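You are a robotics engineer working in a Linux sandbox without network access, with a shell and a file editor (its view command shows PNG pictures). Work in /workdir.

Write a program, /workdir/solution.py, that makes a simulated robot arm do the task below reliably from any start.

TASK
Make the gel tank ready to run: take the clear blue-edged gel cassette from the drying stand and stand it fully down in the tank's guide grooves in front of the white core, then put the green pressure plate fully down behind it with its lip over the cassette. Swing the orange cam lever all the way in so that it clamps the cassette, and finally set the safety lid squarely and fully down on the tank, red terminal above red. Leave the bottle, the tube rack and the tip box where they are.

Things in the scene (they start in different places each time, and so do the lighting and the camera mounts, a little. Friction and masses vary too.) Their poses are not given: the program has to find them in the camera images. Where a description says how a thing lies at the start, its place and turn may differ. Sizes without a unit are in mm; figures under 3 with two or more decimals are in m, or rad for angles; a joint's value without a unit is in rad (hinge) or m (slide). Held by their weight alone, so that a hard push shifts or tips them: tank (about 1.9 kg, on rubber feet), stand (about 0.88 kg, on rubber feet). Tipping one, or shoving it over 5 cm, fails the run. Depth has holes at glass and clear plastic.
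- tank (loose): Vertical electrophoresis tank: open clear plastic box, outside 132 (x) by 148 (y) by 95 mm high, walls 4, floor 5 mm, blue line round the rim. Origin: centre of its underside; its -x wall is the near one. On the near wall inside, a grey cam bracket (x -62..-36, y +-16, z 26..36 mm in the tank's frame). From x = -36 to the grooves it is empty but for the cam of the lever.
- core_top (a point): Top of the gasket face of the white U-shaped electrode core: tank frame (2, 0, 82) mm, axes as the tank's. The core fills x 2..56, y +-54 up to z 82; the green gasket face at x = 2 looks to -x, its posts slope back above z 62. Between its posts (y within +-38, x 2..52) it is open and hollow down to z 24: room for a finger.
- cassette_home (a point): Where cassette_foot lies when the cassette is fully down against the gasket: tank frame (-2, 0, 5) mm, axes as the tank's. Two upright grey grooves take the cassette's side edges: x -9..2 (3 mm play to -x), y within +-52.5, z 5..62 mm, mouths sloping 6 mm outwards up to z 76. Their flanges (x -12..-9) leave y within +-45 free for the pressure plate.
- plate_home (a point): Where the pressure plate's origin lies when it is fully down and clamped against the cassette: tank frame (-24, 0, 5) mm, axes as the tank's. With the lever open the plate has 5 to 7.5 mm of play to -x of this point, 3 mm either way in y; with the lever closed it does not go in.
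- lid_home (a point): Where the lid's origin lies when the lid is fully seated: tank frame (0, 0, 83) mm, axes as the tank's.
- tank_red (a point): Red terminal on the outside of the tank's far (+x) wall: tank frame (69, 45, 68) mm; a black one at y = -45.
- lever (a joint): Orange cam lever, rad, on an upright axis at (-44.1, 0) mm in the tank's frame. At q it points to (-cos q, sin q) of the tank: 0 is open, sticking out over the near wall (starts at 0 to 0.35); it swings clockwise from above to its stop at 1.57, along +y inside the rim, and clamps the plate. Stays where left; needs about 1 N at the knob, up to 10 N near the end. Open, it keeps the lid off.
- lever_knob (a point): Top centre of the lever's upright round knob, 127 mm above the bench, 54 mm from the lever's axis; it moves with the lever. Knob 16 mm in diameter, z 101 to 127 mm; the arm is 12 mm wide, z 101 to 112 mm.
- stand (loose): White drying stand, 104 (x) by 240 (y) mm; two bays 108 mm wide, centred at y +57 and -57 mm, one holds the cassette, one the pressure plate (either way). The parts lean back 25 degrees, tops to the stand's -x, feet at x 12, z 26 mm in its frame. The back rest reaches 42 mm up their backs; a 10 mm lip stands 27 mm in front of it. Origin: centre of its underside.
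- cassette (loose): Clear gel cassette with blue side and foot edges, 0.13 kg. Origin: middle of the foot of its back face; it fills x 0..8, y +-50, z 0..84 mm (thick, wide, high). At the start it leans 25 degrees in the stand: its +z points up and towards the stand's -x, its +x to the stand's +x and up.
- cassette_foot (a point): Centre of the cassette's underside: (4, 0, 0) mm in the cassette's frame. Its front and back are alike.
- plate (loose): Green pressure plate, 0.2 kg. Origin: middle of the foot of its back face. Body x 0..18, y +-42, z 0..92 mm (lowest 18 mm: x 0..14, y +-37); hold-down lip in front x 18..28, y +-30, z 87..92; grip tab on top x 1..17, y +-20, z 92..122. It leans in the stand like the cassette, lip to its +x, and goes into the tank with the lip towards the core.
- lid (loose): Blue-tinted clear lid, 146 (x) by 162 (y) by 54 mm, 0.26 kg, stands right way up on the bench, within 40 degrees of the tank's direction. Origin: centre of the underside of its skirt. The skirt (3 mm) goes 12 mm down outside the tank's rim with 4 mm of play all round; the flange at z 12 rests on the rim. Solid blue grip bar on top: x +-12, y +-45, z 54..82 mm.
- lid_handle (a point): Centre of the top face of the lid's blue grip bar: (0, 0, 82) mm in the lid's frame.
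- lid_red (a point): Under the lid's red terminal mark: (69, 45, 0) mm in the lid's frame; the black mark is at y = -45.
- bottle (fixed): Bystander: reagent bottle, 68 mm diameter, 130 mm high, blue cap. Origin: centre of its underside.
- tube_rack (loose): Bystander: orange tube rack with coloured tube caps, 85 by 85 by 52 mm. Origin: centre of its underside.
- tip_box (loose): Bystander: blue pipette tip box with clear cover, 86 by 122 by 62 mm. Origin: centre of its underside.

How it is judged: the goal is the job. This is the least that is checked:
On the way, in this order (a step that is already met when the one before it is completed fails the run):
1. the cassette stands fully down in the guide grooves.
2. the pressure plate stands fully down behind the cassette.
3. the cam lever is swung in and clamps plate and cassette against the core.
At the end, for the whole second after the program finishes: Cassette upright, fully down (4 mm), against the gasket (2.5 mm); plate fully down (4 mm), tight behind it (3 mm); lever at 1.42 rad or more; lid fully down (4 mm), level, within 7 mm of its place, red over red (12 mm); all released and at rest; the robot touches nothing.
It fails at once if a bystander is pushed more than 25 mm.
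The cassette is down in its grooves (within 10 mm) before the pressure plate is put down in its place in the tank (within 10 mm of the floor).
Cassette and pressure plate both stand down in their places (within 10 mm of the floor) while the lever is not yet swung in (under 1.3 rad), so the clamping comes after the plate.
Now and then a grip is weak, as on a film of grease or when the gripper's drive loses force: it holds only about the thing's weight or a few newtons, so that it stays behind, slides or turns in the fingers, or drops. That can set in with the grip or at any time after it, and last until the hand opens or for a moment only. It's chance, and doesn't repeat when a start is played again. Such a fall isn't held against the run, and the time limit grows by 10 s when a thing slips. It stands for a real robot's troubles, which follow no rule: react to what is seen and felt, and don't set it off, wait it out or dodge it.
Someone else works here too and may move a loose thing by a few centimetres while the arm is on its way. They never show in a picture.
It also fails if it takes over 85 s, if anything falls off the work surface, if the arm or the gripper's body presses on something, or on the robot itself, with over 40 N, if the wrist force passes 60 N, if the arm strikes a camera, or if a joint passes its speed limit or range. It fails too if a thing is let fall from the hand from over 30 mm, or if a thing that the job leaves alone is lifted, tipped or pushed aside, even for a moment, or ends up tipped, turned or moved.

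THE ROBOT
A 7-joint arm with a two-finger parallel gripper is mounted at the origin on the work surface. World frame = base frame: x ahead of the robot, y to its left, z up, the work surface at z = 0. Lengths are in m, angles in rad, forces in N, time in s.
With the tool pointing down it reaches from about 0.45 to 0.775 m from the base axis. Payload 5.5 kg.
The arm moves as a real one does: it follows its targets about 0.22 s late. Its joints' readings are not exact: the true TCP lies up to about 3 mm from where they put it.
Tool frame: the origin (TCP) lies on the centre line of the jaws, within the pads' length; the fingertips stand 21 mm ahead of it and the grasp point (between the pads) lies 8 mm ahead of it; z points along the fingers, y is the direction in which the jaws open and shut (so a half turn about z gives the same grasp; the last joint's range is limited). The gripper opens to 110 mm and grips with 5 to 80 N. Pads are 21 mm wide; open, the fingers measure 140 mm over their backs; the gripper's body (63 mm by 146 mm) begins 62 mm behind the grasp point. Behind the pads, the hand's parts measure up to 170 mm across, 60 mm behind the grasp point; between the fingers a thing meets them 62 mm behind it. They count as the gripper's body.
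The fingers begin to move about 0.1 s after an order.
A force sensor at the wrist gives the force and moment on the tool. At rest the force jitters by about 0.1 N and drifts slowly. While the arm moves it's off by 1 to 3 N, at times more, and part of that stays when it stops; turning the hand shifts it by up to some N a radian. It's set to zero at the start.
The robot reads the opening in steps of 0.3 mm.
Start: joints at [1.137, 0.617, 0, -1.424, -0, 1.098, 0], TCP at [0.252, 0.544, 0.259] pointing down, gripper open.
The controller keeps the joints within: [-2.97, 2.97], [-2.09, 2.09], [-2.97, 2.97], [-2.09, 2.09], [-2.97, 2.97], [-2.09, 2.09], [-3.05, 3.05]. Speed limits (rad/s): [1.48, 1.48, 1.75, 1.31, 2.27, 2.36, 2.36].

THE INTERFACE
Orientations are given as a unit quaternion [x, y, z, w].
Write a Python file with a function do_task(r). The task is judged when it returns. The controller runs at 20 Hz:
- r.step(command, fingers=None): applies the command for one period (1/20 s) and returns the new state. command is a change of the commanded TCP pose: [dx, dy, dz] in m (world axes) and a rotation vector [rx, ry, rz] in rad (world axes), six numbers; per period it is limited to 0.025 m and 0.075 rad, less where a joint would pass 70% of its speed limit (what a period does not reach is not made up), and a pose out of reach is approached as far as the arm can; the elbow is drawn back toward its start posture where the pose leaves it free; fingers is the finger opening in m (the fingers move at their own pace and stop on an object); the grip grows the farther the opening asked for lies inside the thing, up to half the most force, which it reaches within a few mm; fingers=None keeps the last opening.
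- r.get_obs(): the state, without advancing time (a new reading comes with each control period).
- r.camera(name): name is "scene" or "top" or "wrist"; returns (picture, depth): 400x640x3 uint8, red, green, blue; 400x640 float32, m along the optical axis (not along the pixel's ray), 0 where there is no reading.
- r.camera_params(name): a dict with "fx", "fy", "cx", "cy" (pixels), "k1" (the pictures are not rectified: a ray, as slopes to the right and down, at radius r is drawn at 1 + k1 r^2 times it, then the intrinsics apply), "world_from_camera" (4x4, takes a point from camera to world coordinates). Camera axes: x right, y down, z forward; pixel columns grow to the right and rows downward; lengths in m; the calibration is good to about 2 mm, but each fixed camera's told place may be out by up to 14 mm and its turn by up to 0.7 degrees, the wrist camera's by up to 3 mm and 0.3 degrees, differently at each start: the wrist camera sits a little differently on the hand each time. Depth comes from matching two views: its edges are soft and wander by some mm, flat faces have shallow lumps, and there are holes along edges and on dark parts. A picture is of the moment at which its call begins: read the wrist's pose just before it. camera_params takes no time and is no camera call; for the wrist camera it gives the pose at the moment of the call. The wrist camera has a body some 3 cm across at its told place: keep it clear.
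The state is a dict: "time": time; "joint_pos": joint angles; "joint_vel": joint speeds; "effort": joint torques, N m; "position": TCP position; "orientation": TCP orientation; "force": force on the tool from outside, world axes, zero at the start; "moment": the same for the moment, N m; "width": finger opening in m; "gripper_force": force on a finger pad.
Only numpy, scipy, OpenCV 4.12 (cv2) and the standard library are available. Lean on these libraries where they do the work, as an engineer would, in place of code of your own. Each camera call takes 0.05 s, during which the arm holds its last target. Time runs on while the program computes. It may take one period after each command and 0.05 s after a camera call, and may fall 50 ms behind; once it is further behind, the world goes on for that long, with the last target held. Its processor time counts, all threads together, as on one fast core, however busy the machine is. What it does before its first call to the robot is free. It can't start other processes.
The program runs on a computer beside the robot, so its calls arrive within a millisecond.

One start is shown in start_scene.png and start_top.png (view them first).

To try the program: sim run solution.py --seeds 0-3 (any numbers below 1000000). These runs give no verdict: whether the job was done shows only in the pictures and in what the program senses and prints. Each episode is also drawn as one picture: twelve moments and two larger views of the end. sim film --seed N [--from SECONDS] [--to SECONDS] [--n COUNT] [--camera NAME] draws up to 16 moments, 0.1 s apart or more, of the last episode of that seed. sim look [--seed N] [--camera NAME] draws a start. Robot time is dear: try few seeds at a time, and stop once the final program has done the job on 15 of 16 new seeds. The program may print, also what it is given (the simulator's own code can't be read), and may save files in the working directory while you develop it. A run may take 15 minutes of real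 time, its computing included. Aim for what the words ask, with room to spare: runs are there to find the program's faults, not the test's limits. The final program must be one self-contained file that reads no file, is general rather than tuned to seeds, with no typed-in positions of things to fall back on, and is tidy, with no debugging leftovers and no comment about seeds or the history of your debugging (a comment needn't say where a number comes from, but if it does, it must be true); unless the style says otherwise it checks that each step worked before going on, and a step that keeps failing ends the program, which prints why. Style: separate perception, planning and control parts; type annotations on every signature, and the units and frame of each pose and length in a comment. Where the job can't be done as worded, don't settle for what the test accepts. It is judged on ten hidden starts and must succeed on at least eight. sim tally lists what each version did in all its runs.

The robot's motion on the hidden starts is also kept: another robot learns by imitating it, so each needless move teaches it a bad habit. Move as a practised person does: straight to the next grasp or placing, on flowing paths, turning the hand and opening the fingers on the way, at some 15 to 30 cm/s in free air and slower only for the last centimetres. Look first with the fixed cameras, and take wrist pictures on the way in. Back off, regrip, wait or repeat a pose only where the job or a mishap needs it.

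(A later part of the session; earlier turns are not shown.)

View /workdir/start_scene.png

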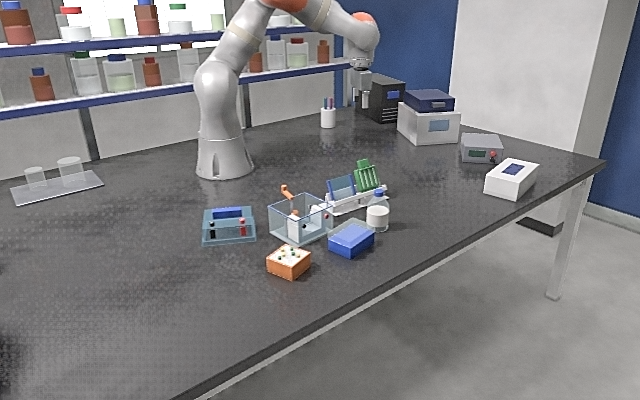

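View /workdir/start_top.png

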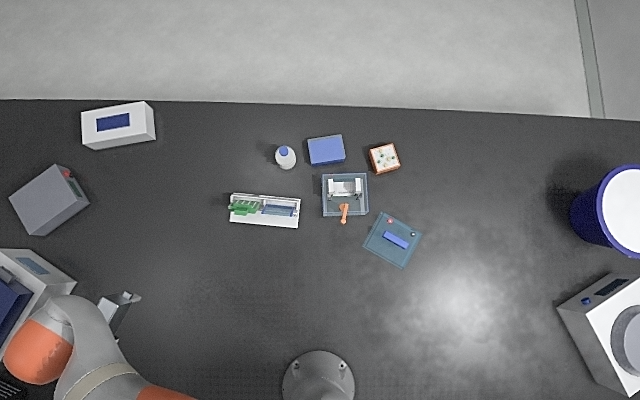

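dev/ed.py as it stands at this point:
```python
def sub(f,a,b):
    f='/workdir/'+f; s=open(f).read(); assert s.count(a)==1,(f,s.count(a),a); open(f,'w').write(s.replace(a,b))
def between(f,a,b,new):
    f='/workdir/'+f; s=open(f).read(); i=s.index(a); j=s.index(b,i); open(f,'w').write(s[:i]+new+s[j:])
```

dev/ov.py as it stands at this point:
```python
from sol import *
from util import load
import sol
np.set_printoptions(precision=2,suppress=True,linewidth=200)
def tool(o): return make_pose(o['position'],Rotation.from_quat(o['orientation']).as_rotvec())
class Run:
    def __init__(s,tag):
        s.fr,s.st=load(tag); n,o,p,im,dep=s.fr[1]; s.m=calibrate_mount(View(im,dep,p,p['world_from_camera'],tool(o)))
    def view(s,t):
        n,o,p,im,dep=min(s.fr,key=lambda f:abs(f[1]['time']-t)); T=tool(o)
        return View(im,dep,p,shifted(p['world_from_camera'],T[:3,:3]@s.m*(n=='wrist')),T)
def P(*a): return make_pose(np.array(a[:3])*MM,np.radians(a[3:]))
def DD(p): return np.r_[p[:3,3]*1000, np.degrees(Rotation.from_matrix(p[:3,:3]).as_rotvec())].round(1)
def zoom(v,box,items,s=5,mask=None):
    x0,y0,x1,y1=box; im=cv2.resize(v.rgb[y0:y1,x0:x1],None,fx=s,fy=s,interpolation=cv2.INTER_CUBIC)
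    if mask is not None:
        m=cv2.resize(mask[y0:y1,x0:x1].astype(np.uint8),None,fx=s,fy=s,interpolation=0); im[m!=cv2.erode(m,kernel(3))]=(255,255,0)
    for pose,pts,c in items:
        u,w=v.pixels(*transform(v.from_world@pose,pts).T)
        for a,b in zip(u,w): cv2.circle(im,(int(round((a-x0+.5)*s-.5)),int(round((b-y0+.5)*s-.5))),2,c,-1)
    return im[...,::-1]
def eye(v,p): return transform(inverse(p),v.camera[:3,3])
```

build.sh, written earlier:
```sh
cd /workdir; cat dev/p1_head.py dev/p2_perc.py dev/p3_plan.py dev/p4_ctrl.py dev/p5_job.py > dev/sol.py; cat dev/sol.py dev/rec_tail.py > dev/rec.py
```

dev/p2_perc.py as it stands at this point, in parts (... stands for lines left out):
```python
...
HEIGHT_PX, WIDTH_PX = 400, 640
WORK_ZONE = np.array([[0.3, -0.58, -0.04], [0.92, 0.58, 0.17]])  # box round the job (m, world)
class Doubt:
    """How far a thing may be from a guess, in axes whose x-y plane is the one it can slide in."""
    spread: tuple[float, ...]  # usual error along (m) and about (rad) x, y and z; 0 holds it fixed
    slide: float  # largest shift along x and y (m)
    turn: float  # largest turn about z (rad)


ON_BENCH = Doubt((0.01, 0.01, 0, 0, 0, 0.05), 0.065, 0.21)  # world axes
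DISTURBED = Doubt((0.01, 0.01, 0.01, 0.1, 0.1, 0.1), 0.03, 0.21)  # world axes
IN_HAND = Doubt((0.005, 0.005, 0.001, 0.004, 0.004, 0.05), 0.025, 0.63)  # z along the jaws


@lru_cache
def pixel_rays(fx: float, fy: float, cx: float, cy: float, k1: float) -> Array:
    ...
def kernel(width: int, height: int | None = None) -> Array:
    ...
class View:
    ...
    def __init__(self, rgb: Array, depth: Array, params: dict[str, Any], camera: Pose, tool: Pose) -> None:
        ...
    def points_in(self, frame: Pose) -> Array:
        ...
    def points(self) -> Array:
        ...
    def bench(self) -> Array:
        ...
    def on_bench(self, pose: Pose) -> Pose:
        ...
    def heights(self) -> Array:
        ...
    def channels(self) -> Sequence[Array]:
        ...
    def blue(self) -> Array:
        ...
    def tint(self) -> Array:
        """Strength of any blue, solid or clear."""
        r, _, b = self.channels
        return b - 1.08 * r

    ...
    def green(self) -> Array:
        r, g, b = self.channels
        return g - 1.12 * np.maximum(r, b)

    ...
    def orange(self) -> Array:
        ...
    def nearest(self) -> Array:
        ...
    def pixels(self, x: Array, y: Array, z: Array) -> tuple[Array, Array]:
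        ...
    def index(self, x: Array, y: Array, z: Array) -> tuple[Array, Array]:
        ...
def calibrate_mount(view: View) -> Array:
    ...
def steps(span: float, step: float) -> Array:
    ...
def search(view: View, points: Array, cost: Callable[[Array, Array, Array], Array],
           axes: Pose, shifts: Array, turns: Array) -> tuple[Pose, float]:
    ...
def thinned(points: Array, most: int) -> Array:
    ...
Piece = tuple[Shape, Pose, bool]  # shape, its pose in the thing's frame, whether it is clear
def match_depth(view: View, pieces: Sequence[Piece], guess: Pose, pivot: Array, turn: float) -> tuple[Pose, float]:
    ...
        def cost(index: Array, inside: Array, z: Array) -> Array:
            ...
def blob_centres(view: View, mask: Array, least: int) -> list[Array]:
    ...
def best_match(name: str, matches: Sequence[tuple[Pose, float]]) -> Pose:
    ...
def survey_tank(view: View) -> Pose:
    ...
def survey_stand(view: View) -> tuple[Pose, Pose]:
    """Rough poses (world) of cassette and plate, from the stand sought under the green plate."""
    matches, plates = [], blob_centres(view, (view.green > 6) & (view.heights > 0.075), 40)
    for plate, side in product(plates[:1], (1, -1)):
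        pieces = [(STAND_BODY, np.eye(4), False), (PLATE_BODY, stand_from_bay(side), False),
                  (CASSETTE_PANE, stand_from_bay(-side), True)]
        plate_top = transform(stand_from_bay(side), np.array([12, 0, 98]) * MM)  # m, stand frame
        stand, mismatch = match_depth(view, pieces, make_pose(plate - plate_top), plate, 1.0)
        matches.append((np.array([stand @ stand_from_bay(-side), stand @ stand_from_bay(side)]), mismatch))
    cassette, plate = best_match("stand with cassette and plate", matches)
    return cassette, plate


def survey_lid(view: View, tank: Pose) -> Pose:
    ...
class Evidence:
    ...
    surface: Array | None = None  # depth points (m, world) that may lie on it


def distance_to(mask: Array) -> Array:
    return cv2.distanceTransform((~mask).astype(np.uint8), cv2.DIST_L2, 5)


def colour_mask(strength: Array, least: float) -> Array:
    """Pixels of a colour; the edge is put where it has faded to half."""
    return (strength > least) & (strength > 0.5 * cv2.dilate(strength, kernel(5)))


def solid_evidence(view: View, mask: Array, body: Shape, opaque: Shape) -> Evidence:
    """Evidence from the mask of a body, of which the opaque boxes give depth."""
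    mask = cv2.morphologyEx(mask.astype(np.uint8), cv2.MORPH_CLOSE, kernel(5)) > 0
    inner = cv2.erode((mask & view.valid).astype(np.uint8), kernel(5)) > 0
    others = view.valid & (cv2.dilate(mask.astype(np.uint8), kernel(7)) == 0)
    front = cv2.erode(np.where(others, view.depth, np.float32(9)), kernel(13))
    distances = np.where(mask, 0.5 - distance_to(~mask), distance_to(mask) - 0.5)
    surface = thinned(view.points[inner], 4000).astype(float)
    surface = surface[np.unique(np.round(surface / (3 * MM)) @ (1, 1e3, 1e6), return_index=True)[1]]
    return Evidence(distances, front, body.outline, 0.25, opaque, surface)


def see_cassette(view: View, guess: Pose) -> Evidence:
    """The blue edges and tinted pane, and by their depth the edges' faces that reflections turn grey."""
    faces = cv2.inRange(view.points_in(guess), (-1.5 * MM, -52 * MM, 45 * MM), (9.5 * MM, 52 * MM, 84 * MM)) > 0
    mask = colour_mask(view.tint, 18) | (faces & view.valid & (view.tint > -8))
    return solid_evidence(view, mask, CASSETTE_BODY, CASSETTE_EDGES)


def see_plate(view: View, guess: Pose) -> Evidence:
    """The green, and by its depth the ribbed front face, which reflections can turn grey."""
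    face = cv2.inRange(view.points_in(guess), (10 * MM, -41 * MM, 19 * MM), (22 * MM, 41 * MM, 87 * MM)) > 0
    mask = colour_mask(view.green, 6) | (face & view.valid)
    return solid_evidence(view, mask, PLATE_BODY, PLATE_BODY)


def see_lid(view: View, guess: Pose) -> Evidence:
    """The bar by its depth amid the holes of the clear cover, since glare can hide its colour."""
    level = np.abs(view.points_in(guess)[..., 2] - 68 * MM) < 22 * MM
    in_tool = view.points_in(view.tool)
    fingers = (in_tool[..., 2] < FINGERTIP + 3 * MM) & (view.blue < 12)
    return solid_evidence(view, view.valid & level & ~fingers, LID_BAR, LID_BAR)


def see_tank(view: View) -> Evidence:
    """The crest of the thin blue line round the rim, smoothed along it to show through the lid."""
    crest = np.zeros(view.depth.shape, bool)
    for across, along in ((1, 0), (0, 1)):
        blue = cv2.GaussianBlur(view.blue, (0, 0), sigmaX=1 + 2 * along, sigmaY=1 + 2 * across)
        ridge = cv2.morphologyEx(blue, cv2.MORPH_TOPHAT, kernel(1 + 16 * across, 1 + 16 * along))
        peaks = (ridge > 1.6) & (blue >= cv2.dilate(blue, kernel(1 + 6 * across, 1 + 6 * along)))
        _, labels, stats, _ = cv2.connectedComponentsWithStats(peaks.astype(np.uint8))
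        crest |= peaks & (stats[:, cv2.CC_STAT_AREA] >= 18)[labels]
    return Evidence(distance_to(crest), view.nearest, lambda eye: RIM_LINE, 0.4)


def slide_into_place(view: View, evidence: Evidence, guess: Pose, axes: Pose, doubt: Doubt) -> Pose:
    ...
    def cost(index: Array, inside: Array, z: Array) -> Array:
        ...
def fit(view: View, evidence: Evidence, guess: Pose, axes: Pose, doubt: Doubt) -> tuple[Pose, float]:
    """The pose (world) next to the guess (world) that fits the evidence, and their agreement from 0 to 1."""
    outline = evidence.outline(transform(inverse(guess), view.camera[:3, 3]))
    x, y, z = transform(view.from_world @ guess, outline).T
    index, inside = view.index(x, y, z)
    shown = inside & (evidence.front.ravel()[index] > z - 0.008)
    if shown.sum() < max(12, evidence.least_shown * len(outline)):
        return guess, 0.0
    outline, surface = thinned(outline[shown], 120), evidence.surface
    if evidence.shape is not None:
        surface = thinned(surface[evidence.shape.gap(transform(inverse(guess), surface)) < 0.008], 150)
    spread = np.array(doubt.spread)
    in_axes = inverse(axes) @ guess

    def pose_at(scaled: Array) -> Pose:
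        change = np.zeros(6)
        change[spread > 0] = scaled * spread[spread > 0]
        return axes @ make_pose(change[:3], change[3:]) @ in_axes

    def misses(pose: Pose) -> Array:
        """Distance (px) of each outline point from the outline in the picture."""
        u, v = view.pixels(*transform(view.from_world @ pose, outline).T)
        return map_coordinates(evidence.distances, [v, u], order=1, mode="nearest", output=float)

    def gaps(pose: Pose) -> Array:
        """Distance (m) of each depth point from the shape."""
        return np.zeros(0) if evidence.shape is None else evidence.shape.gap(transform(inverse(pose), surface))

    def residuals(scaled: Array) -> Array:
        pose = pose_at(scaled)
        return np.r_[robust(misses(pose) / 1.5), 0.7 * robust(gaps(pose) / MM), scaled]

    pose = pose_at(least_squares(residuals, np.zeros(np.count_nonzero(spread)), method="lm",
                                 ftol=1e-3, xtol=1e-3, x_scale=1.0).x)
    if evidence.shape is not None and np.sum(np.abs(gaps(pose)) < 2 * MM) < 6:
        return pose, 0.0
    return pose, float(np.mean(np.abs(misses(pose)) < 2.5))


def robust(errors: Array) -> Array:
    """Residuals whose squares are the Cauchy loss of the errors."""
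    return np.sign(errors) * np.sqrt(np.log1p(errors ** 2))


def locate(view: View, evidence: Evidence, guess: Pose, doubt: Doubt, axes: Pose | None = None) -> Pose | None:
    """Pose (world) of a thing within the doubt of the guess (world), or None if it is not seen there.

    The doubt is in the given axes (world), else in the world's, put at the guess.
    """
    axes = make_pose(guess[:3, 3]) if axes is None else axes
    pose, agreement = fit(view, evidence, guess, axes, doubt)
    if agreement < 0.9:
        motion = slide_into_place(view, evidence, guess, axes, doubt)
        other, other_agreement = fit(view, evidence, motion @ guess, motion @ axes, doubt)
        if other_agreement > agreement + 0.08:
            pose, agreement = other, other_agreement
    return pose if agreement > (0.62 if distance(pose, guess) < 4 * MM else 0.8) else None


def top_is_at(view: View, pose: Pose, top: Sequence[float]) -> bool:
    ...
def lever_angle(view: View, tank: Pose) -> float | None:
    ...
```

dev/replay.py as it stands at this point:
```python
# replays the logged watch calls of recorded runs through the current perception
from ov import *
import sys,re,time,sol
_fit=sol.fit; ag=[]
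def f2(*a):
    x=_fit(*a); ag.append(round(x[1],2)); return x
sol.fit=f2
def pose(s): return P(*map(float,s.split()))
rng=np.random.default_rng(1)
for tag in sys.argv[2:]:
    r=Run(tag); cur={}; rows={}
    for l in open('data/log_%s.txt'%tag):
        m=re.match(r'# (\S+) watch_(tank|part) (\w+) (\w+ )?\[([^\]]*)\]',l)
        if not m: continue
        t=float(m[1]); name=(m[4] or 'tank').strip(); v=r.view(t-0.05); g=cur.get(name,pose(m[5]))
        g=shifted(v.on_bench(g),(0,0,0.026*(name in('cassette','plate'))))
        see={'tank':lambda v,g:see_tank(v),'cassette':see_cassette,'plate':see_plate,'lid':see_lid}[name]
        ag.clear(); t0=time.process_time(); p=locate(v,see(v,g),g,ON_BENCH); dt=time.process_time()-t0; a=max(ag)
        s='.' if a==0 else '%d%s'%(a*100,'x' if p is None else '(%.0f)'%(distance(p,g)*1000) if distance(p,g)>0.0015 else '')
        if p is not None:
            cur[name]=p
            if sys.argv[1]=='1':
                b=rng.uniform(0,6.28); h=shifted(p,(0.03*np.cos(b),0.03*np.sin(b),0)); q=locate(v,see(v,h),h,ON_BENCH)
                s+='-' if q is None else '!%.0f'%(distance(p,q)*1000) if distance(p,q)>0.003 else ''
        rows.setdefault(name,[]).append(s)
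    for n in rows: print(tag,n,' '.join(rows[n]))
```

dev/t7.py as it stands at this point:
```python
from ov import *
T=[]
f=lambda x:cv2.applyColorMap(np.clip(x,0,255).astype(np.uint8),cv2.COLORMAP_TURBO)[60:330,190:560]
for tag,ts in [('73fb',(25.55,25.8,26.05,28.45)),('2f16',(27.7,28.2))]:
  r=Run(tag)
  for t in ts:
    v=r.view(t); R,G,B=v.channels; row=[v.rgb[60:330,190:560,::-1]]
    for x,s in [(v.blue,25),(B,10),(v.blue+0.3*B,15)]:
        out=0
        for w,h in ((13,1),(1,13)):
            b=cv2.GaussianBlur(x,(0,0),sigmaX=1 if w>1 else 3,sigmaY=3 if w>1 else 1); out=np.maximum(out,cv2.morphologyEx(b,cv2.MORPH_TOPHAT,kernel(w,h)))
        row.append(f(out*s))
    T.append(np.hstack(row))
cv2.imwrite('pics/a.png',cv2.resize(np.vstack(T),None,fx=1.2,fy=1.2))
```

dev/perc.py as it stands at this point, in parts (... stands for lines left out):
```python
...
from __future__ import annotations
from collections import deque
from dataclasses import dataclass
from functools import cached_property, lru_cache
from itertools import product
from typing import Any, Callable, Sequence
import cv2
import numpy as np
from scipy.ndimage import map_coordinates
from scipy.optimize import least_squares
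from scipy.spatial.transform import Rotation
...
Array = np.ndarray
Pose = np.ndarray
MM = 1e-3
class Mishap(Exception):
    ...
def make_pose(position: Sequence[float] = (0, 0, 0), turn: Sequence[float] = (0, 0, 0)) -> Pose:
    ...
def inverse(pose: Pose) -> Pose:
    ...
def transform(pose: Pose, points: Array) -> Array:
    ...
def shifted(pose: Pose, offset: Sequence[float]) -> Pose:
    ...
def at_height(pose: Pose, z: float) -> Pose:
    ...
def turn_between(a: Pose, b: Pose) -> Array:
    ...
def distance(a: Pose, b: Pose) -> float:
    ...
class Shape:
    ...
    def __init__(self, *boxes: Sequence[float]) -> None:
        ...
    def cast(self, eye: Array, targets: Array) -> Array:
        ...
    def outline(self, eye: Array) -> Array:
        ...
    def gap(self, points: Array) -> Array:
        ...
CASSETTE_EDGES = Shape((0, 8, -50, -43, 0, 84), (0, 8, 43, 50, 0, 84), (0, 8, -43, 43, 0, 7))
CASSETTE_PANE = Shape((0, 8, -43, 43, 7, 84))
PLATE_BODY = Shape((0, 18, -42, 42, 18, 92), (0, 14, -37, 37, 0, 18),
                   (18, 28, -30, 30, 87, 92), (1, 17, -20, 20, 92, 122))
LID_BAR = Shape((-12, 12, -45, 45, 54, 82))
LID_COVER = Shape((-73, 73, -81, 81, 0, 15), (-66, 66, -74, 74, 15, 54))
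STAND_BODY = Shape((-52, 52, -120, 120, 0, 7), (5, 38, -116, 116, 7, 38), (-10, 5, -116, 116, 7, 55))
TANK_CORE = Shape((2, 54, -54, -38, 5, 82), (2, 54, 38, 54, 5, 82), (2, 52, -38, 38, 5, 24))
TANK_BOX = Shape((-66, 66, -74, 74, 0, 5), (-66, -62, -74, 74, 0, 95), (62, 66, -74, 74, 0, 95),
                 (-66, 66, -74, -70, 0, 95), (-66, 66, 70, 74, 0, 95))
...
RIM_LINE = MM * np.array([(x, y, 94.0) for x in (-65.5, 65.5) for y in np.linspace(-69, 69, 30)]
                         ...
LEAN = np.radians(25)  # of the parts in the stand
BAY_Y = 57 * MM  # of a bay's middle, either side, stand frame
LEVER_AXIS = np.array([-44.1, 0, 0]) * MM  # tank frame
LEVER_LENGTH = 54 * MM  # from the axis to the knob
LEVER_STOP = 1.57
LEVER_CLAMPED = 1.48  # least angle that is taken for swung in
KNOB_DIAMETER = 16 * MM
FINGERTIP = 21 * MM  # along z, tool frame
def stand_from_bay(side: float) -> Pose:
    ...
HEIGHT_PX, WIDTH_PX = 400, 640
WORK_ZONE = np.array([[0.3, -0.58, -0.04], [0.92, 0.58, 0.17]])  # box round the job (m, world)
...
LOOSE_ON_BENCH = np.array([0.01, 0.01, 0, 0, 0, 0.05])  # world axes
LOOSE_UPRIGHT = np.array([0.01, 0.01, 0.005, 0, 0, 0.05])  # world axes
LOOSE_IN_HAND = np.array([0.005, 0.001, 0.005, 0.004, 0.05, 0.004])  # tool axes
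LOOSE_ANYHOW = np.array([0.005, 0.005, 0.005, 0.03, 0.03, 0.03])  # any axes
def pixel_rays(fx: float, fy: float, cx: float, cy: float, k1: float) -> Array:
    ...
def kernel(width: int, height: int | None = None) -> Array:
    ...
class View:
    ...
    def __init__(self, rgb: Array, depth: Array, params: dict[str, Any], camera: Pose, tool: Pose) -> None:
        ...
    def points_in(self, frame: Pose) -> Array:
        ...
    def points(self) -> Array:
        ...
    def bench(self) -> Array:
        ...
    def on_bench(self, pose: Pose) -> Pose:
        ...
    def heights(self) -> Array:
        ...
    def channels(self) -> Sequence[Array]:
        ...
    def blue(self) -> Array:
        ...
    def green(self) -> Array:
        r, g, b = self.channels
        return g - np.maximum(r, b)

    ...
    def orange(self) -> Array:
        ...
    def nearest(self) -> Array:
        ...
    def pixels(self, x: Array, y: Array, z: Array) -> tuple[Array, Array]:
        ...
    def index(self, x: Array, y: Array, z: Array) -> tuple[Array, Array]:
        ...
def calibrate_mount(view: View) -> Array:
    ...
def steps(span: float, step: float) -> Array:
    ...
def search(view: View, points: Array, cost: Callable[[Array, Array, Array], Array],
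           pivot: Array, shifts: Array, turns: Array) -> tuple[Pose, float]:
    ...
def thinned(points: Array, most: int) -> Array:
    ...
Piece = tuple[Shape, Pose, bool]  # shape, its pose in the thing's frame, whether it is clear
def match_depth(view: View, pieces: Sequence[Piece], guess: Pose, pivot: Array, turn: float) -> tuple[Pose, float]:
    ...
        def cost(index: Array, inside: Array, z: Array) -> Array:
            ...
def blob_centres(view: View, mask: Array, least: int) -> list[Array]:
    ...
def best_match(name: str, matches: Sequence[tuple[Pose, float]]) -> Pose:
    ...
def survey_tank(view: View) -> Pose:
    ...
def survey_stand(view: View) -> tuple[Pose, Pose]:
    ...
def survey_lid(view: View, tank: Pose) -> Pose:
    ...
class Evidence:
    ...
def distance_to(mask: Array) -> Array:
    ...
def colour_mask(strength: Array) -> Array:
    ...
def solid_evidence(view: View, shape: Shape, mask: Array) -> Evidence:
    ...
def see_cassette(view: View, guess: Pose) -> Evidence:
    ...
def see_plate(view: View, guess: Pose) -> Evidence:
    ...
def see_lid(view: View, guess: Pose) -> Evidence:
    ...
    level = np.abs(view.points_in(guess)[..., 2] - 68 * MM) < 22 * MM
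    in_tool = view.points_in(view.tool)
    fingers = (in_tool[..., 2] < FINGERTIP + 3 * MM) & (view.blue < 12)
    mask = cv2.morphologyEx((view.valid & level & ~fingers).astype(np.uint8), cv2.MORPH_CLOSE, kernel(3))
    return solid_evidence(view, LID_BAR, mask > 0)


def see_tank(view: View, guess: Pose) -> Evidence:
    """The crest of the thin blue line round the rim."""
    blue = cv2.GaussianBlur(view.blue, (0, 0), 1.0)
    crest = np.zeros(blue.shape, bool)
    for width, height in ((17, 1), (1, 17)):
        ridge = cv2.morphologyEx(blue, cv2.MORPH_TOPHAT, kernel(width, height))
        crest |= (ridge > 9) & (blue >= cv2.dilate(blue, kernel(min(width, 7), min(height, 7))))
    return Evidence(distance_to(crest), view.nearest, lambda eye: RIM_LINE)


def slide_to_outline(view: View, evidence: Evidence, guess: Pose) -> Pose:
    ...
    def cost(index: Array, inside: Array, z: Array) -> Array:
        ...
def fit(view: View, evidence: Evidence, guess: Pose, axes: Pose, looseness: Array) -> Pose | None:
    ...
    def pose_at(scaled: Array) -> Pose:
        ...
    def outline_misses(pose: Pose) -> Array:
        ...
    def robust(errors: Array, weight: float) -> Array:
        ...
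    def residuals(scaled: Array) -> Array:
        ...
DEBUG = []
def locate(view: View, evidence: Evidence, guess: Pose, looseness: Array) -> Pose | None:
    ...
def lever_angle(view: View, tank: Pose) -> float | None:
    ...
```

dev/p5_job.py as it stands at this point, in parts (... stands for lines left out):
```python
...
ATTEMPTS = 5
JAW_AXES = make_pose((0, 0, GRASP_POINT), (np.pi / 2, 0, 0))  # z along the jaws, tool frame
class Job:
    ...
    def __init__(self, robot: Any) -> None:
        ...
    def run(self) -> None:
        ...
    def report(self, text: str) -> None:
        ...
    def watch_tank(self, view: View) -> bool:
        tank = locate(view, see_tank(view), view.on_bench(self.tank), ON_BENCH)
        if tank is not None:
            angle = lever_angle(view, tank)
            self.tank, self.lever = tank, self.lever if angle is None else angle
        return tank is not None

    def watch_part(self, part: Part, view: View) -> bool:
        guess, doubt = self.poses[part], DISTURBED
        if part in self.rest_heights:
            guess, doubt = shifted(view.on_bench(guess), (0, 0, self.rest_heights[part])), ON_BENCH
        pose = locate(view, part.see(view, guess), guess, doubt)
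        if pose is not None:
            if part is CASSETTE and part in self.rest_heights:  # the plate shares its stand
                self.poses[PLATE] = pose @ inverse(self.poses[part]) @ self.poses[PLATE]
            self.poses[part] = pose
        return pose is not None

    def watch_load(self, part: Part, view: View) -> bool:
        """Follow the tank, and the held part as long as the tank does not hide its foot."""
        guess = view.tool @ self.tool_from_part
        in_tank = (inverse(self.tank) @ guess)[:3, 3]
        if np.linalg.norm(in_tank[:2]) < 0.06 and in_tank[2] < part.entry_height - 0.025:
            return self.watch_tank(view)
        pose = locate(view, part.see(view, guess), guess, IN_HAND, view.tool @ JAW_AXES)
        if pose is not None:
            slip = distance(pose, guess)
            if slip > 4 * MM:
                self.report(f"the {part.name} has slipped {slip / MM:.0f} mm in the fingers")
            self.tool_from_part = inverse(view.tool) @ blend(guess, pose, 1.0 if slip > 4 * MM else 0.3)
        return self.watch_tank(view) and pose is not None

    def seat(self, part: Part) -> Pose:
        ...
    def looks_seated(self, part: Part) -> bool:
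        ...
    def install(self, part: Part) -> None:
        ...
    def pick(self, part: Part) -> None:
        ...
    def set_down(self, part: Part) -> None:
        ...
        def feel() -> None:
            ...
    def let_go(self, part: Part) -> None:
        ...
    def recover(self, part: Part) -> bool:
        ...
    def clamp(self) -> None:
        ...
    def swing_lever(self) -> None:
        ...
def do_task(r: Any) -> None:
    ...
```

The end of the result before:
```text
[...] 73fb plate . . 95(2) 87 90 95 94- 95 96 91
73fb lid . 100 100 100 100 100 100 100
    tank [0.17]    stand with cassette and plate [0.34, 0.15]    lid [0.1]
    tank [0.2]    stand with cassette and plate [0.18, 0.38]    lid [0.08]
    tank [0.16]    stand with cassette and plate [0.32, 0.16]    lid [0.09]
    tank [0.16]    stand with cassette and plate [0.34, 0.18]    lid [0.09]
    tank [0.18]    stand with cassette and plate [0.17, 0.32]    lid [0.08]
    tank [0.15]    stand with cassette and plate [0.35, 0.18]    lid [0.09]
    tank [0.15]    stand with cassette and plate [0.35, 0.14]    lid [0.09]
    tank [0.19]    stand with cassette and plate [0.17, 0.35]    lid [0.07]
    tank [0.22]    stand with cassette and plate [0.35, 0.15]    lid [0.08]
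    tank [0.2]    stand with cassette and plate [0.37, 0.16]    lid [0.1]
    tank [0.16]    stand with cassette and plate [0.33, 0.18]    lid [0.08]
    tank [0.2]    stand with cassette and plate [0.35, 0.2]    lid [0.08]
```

```bash
cd /workdir/dev; python3 - <<'E'
from ed import *
P='dev/p2_perc.py'
sub(P,"        peaks = (ridge > 1.6) & (blue","        strongest = cv2.dilate(ridge, kernel(1 + 60 * across, 1 + 60 * along))\n        peaks = (ridge > 1.6) & (ridge > 0.35 * strongest) & (blue")
E
sh build.sh; cd ..; cat > dev/t7.py <<'E'
from ov import *
import re,sys
T=[]
for tag,name,ts in [('ad99','cassette',(3.6,3.85,4.35,4.6)),('ad99','plate',(11.6,11.85,12.1,12.6)),('11fe','plate',(10,10.25,10.5,11))]:
  r=Run(tag); R=[]; L=[(float(m[1]),P(*map(float,m[2].split()))) for m in re.finditer(r'# (\S+) watch_part True %s \[([^\]]*)\]'%name,open('data/log_%s.txt'%tag).read())]
  for t,g in L[1::max(1,len(L)//4)][:4]:
    v=r.view(t-.05); ev={'cassette':see_cassette,'plate':see_plate}[name](v,g); g,a=fit(v,ev,g,make_pose(g[:3,3]),ON_BENCH)
    ol=ev.outline(eye(v,g)); x,y,z=transform(v.from_world@g,ol).T; i,ins=v.index(x,y,z); sh=ins&(ev.front.ravel()[i]>z-.008)
    u,w=v.pixels(x,y,z); cx=int(np.clip(u.mean(),80,560)); cy=int(np.clip(w.mean(),90,310))
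    R.append(zoom(v,(cx-80,cy-90,cx+80,cy+90),[(g,ol[sh],(255,0,0)),(g,ol[~sh],(0,0,0))],s=3,mask=ev.distances<0)); print(tag,name,t,a)
  T.append(np.hstack(R))
cv2.imwrite('pics/a.png',np.vstack(T))
E
python3 dev/t7.py; python3 dev/replay.py 1 ad99 11fe 73fb | grep tank
```

View /workdir/pics/a.png

```text
ad99 cassette 3.4 0.9464285714285714
ad99 cassette 3.65 0.9285714285714286
ad99 cassette 3.9 0.9230769230769231
ad99 cassette 4.15 0.9230769230769231
ad99 plate 11.45 0.676923076923077
ad99 plate 11.7 0.7899159663865546
ad99 plate 11.95 0.7787610619469026
ad99 plate 12.2 0.7567567567567568
11fe plate 9.75 0.8681318681318682
11fe plate 10.0 0.975
11fe plate 10.25 0.8365384615384616
11fe plate 10.5 0.8981481481481481
ad99 tank . . . . . . 93 99 97 100 100 100 95 97 . . . . . 90(3) 96 98 98 100 100 96 96 95 100 76- 97 99 99 95 85 79- 82 83 85 100 98 95 92 97 . . . . . 82(2)- 92 86 65- 76x 83
11fe tank . . . . . . . 88 100 100 100 100 100 100 . . . . . . 100 100 100 99 99 100 100 100 100 100 100 99 100 100 100 100 100 100 98 98 100 100 100 100 100 . . . . . . . 100 100 92 94
73fb tank . . . . . . . . . 100 97 98 99 100 100 100 . . . . 100(2) 100 99 99 100 97 96 100 100 100 89 97 100 100 100 100 100 97 83 97 100 97 100 100 . . . . . . . . 100 100 99 71- 79- 80 65- 100 100 100 83 84 64- 68- 65(2)- 64- 64- 65- 85 72- 70- 78- 79- 78- 79- 77- 69- 65- 66- 76x 77- 78- 79- 79- 78- 71- 71- 72- 73- 79- 83 83 83 83 77- 71-
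```

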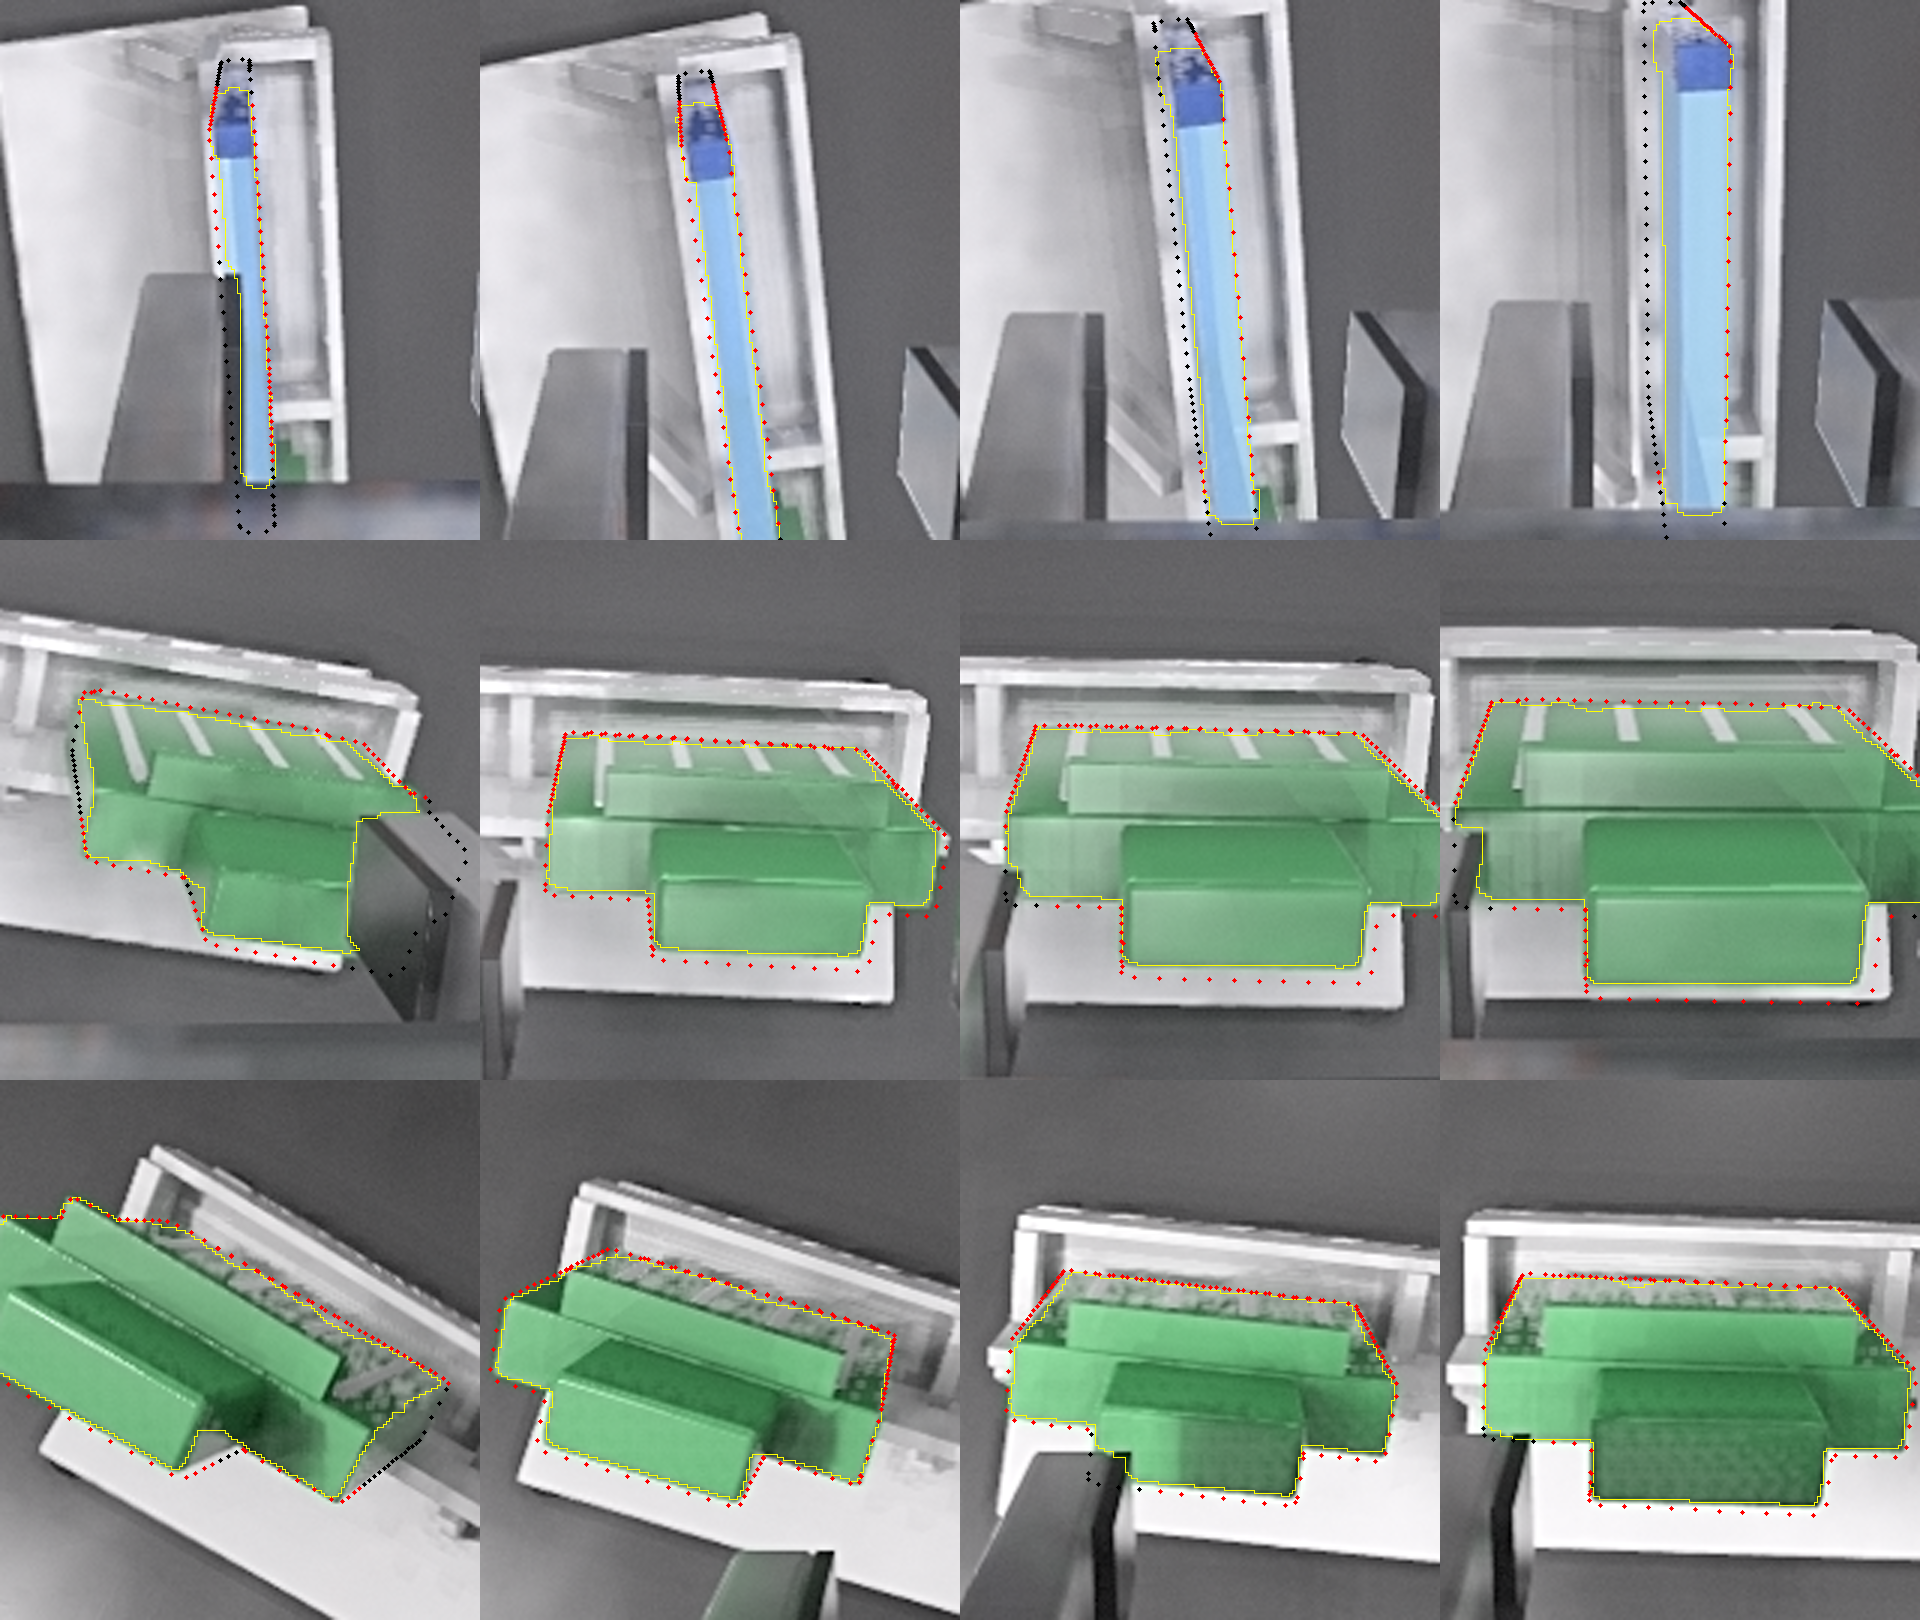

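```bash
cd /workdir/dev; python3 - <<'E'
from ed import *
P='dev/p2_perc.py'
sub(P,"b - 1.08 * r","b - r"); sub(P,"g - 1.12 * np.maximum(r, b)","g - np.maximum(r, b)")
between(P,"def colour_mask","def solid_evidence",'''def colour_mask(view: View, strength: Array, least: float) -> Array:
    """Pixels of a colour, beyond the cast that the light gives to bright things.

    The edge is put where the colour has faded to half.
    """
    return (strength > least + 0.09 * view.channels[0]) & (strength > 0.5 * cv2.dilate(strength, kernel(5)))


''')
sub(P,"colour_mask(view.tint, 18) | (faces & view.valid & (view.tint > -8))","colour_mask(view, view.tint, 17) | (faces & view.valid & (view.tint > 3))")
sub(P,"colour_mask(view.green, 6)","colour_mask(view, view.green, 6)")
sub(P,"(view.green > 6)","colour_mask(view, view.green, 6)")
sub(P,"def see_tank(view: View)","def see_tank(view: View, guess: Pose)")
sub(P,"def locate(view: View, evidence: Evidence, guess: Pose, doubt: Doubt, axes: Pose | None = None) -> Pose | None:","def locate(view: View, see: Callable[[View, Pose], Evidence], guess: Pose, doubt: Doubt,\n           axes: Pose | None = None) -> Pose | None:")
sub(P,"    pose, agreement = fit(view, evidence, guess, axes, doubt)\n","    evidence = see(view, guess)\n    pose, agreement = fit(view, evidence, guess, axes, doubt)\n")
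sub(P,"        other, other_agreement = fit(view, evidence, motion @ guess","        if evidence.shape is not None:  # its mask was made with the guess's help\n            evidence = see(view, motion @ guess)\n        other, other_agreement = fit(view, evidence, motion @ guess")
sub(P,"    return pose, float(np.mean(np.abs(misses(pose)) < 2.5))","    tolerance = max(2.5, 1.6 * MM * view.lens[0] / np.median(z))  # px\n    return pose, float(np.mean(np.abs(misses(pose)) < tolerance))")
J='dev/p5_job.py'
sub(J,"see_tank(view),","see_tank,"); 
s=open('/workdir/'+J).read().replace("part.see(view, guess)","part.see"); open('/workdir/'+J,'w').write(s)
s=open('replay.py').read().replace("see(v,g),g","see,g").replace("see(v,h),h","see,h").replace("lambda v,g:see_tank(v)","see_tank"); open('replay.py','w').write(s)
E
sh build.sh; cd ..;  python3 dev/replay.py 1 978b ad99 11fe 73fb
```

```text
978b cassette . . 100 100 98- 100 100 100
978b tank . . . . . . . . . . 100 100 95 100 98 100 100 100 .
978b plate . . 100(35) 100 95 86
ad99 cassette . . 96(8)- 75x 74x 67x 65x 61x 50x
ad99 tank . . . . . . 93 99 97 100 100 100 100 100 . . . . . 90(3) 96 98 98 100 100 96 96 95 100 93 100 99 100 100 98 97 100 95 85 100 100 100 100!17 99 . . . . . 82(2)- 92 86 65- 76x 83-
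ad99 plate . . 100 90(2) 90 87 83 94
ad99 lid . 86!5 100(54) 100 92 100 100 100 100
11fe cassette . . 95 100 100- 100 100
11fe tank . . . . . . . 88 100 100 100 100 100 100 . . . . . . 100 100 100 99 99 100 100 100 100 100 100 99 100 100 100 100 100 100 98 98 100 100 100 100!18 100 . . . . . . . 100 100 92 94
11fe plate . 91 91 99 97 97 91 94
11fe lid . 100 100 100 100 100 100 100
73fb cassette 100 100(5)- 97(4) 95 93 91 91 91
73fb tank . . . . . . . . . 100 97 98 99 100 100 100 . . . . 100(2) 100 99 99 100 97 96 100 100 100 92 98 100 100 100 100 100 98 93 97 100 100 100 100 . . . . . . . . 100 100 99 71- 79- 80 65- 100 100 100 83 84 64- 68- 65(2)- 64- 64- 65- 85 72- 70- 78- 79- 78- 79- 77- 69- 65- 66- 76x 77- 78- 79- 79- 78- 71- 71- 72- 73- 79- 83 83 83 83 77- 71-
73fb plate . . 100 93 97 100 99 100 100 98
73fb lid . 100 100 100 100 100 100 100
```

```bash
cd /workdir; cat > dev/t7.py <<'E'
from ov import *
T=[]; r=Run('ad99'); g=survey_stand(r.view(0))[0]; truth=P(553.8,-189,24.4,-.3,-25,-1.4)
print(open('data/log_ad99.txt').read()[:900])
for t in (3.1,3.35,3.6,3.85):
    v=r.view(t); g=shifted(v.on_bench(g),(0,0,.026)); p=locate(v,see_cassette,g,ON_BENCH); g=g if p is None else p; ev=see_cassette(v,g)
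    print(t,DD(g),p is None,DD(slide_into_place(v,ev,g,make_pose(g[:3,3]),ON_BENCH)@g))
    ol=ev.outline(eye(v,g)); x,y,z=transform(v.from_world@g,ol).T; i,ins=v.index(x,y,z); sh=ins&(ev.front.ravel()[i]>z-.008)
    u,w=v.pixels(x,y,z); cx=int(np.clip(u.mean(),80,560)); cy=int(np.clip(w.mean(),90,310))
    T.append(zoom(v,(cx-60,cy-90,cx+60,cy+90),[(g,ol[sh],(255,0,0)),(g,ol[~sh],(0,0,0)),(np.eye(4),ev.surface,(0,255,0))],s=4,mask=ev.distances<0))
cv2.imwrite('pics/a.png',np.hstack(T))
E
python3 dev/t7.py
```

View /workdir/pics/a.png

```text
# 2.65 watch_part False cassette [ 545.8 -188.6   11.2   -0.7  -25.    -3.4] [0.0, 0.0]
# 2.90 watch_part False cassette [ 545.8 -188.6   11.2   -0.7  -25.    -3.4] [0.0, 0.0]
# 3.15 watch_part True cassette [ 543.2 -184.1   25.1   -3.6  -24.8  -16.4] [0.0, 0.83]
# 3.40 watch_part True cassette [ 553.8 -189.1   24.8   -0.2  -25.    -0.9] [0.71, 0.93]
# 3.65 watch_part True cassette [ 554.  -188.3   24.4   -0.1  -25.    -0.4] [0.93]
# 3.90 watch_part True cassette [ 553.7 -188.9   24.3   -0.3  -25.    -1.2] [0.92]
# 4.15 watch_part True cassette [ 553.8 -189.    24.3   -0.3  -25.    -1.3] [0.92]
# 4.40 watch_part True cassette [ 553.8 -188.8   24.2   -0.4  -25.    -1.7] [0.97]
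# 4.65 watch_part True cassette [ 553.8 -188.8   24.2   -0.4  -25.    -1.9] [0.84, 0.84]
# 5.10 pick None [-0.63  0.69  0.26 -1.97  0.12  0.09 -2.11] [2.69 1.02 3.69] [0.84, 0.84]
# 5.20 watch_tank False [596.1  53.
3.1 [ 543.3 -188.1   25.2   -0.5  -25.    -2.3] True [ 548.6 -181.1   25.2   -2.6  -24.9  -11.6]
3.35 [ 553.7 -189.    24.8   -0.2  -25.    -0.7] False [ 553.7 -189.    24.8   -0.2  -25.    -0.7]
3.6 [ 554.  -188.3   24.4   -0.1  -25.    -0.4] False [ 554.  -190.3   24.4   -0.1  -25.    -0.4]
3.85 [ 553.5 -188.8   24.3   -0.3  -25.    -1.2] False [ 553.5 -188.8   24.3   -0.3  -25.    -1.2]
```

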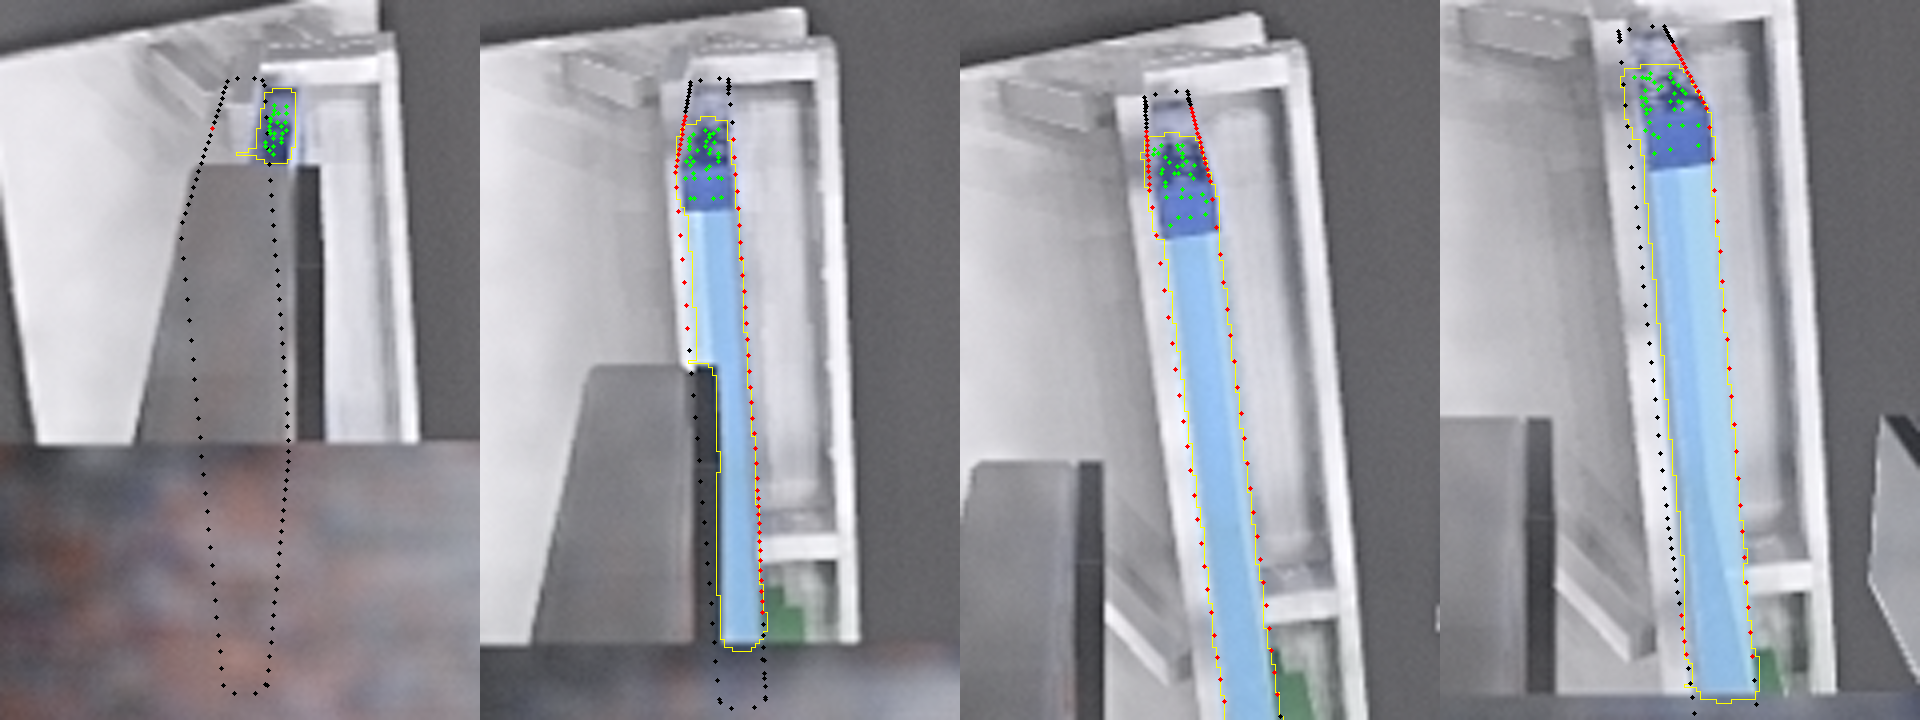

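```bash
cd /workdir/dev; python3 - <<'E'
from ed import *
P='dev/p2_perc.py'
sub(P,"evidence.least_shown * len(outline)):","evidence.least_shown * len(outline)) or np.ptp(outline[shown, 1]) < 0.03:")
sub(P,"0.065, 0.21)","0.065, 0.28)")
E
sh build.sh; cd ..; python3 dev/replay.py 0 ad99 73fb | grep -v tank; time sim run dev/rec.py --seeds 1,6,7,8,9,10,11,12 | grep -v drawn
```

```text
ad99 cassette . . . 98 93 92 95 100 91
ad99 plate . . 100 90(2) 90 87 83 94
ad99 lid . . 100 100 92 100 100 100 100
73fb cassette 100 100(5) 97(4) 95 93 91 91 91
73fb plate . . 100 93 97 100 99 100 100 98
73fb lid . 100 100 100 100 100 100 100
seed 1: ran (36.35 s, 0.15 s of it while the program computed)
  peaks (forces smoothed over 0.04 s; joint_speed as a share of its limit): {'wrist_N': 10.41, 'joint_speed': 0.56}
  printed:
    tag 978b
     11.5 s: the cassette is in place
     20.2 s: the plate is in place
     24.3 s: the lever is in at 1.57 rad
     27.6 s: lid: it has left the fingers
     35.0 s: the lid is in place
seed 6: ran (29.41 s, 0.21 s of it while the program computed)
  peaks (forces smoothed over 0.04 s; joint_speed as a share of its limit): {'wrist_N': 10.27, 'joint_speed': 0.57}
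  printed:
    tag 73fb
      8.6 s: the cassette is in place
     16.4 s: the plate is in place
     20.4 s: the lever is in at 1.57 rad
     28.1 s: the lid is in place
seed 7: ran (32.35 s, 0.05 s of it while the program computed)
  peaks (forces smoothed over 0.04 s; joint_speed as a share of its limit): {'wrist_N': 8.23, 'joint_speed': 0.58}
  printed:
    tag dfbb
     10.8 s: the cassette is in place
     20.0 s: the plate is in place
     23.8 s: the lever is in at 1.57 rad
     31.0 s: the lid is in place
seed 8: ran (29.3 s, 0.05 s of it while the program computed)
  peaks (forces smoothed over 0.04 s; joint_speed as a share of its limit): {'wrist_N': 9.55, 'joint_speed': 0.57}; upsets: ['tank was moved 16 mm at 5.8 s']
  printed:
    tag 6c3d
      8.7 s: the cassette is in place
     16.6 s: the plate is in place
     20.5 s: the lever is in at 1.57 rad
     27.9 s: the lid is in place
seed 9: ran (30.41 s, 0.11 s of it while the program computed)
  peaks (forces smoothed over 0.04 s; joint_speed as a share of its limit): {'wrist_N': 17.87, 'joint_speed': 0.57}; upsets: ['tank was moved 22 mm at 5.9 s']
  printed:
    tag 7618
      9.1 s: the cassette is in place
     12.9 s: the plate has slipped 8 mm in the fingers
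     17.3 s: the plate is in place
     21.2 s: the lever is in at 1.57 rad
     29.1 s: the lid is in place
seed 10: ran (30.3 s, 0.05 s of it while the program computed)
  peaks (forces smoothed over 0.04 s; joint_speed as a share of its limit): {'wrist_N': 9.01, 'joint_speed': 0.6}
  printed:
    tag ac89
      9.5 s: the cassette is in place
     17.5 s: the plate is in place
     21.3 s: the lever is in at 1.56 rad
     28.9 s: the lid is in place
seed 11: ran (29.0 s, 0.05 s of it while the program computed)
  peaks (forces smoothed over 0.04 s; joint_speed as a share of its limit): {'wrist_N': 10.83, 'joint_speed': 0.61}
  printed:
    tag 102a
      8.4 s: the cassette is in place
     16.2 s: the plate is in place
     20.1 s: the lever is in at 1.57 rad
     27.6 s: the lid is in place
seed 12: ran (29.95 s, 0.05 s of it while the program computed)
  peaks (forces smoothed over 0.04 s; joint_speed as a share of its limit): {'wrist_N': 11.66, 'joint_speed': 0.57}
  printed:
    tag efe2
      9.1 s: the cassette is in place
     17.2 s: the plate is in place
     21.2 s: the lever is in at 1.56 rad
     28.6 s: the lid is in place
8 run

real	4m9.597s
user	0m0.066s
sys	0m0.008s
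```

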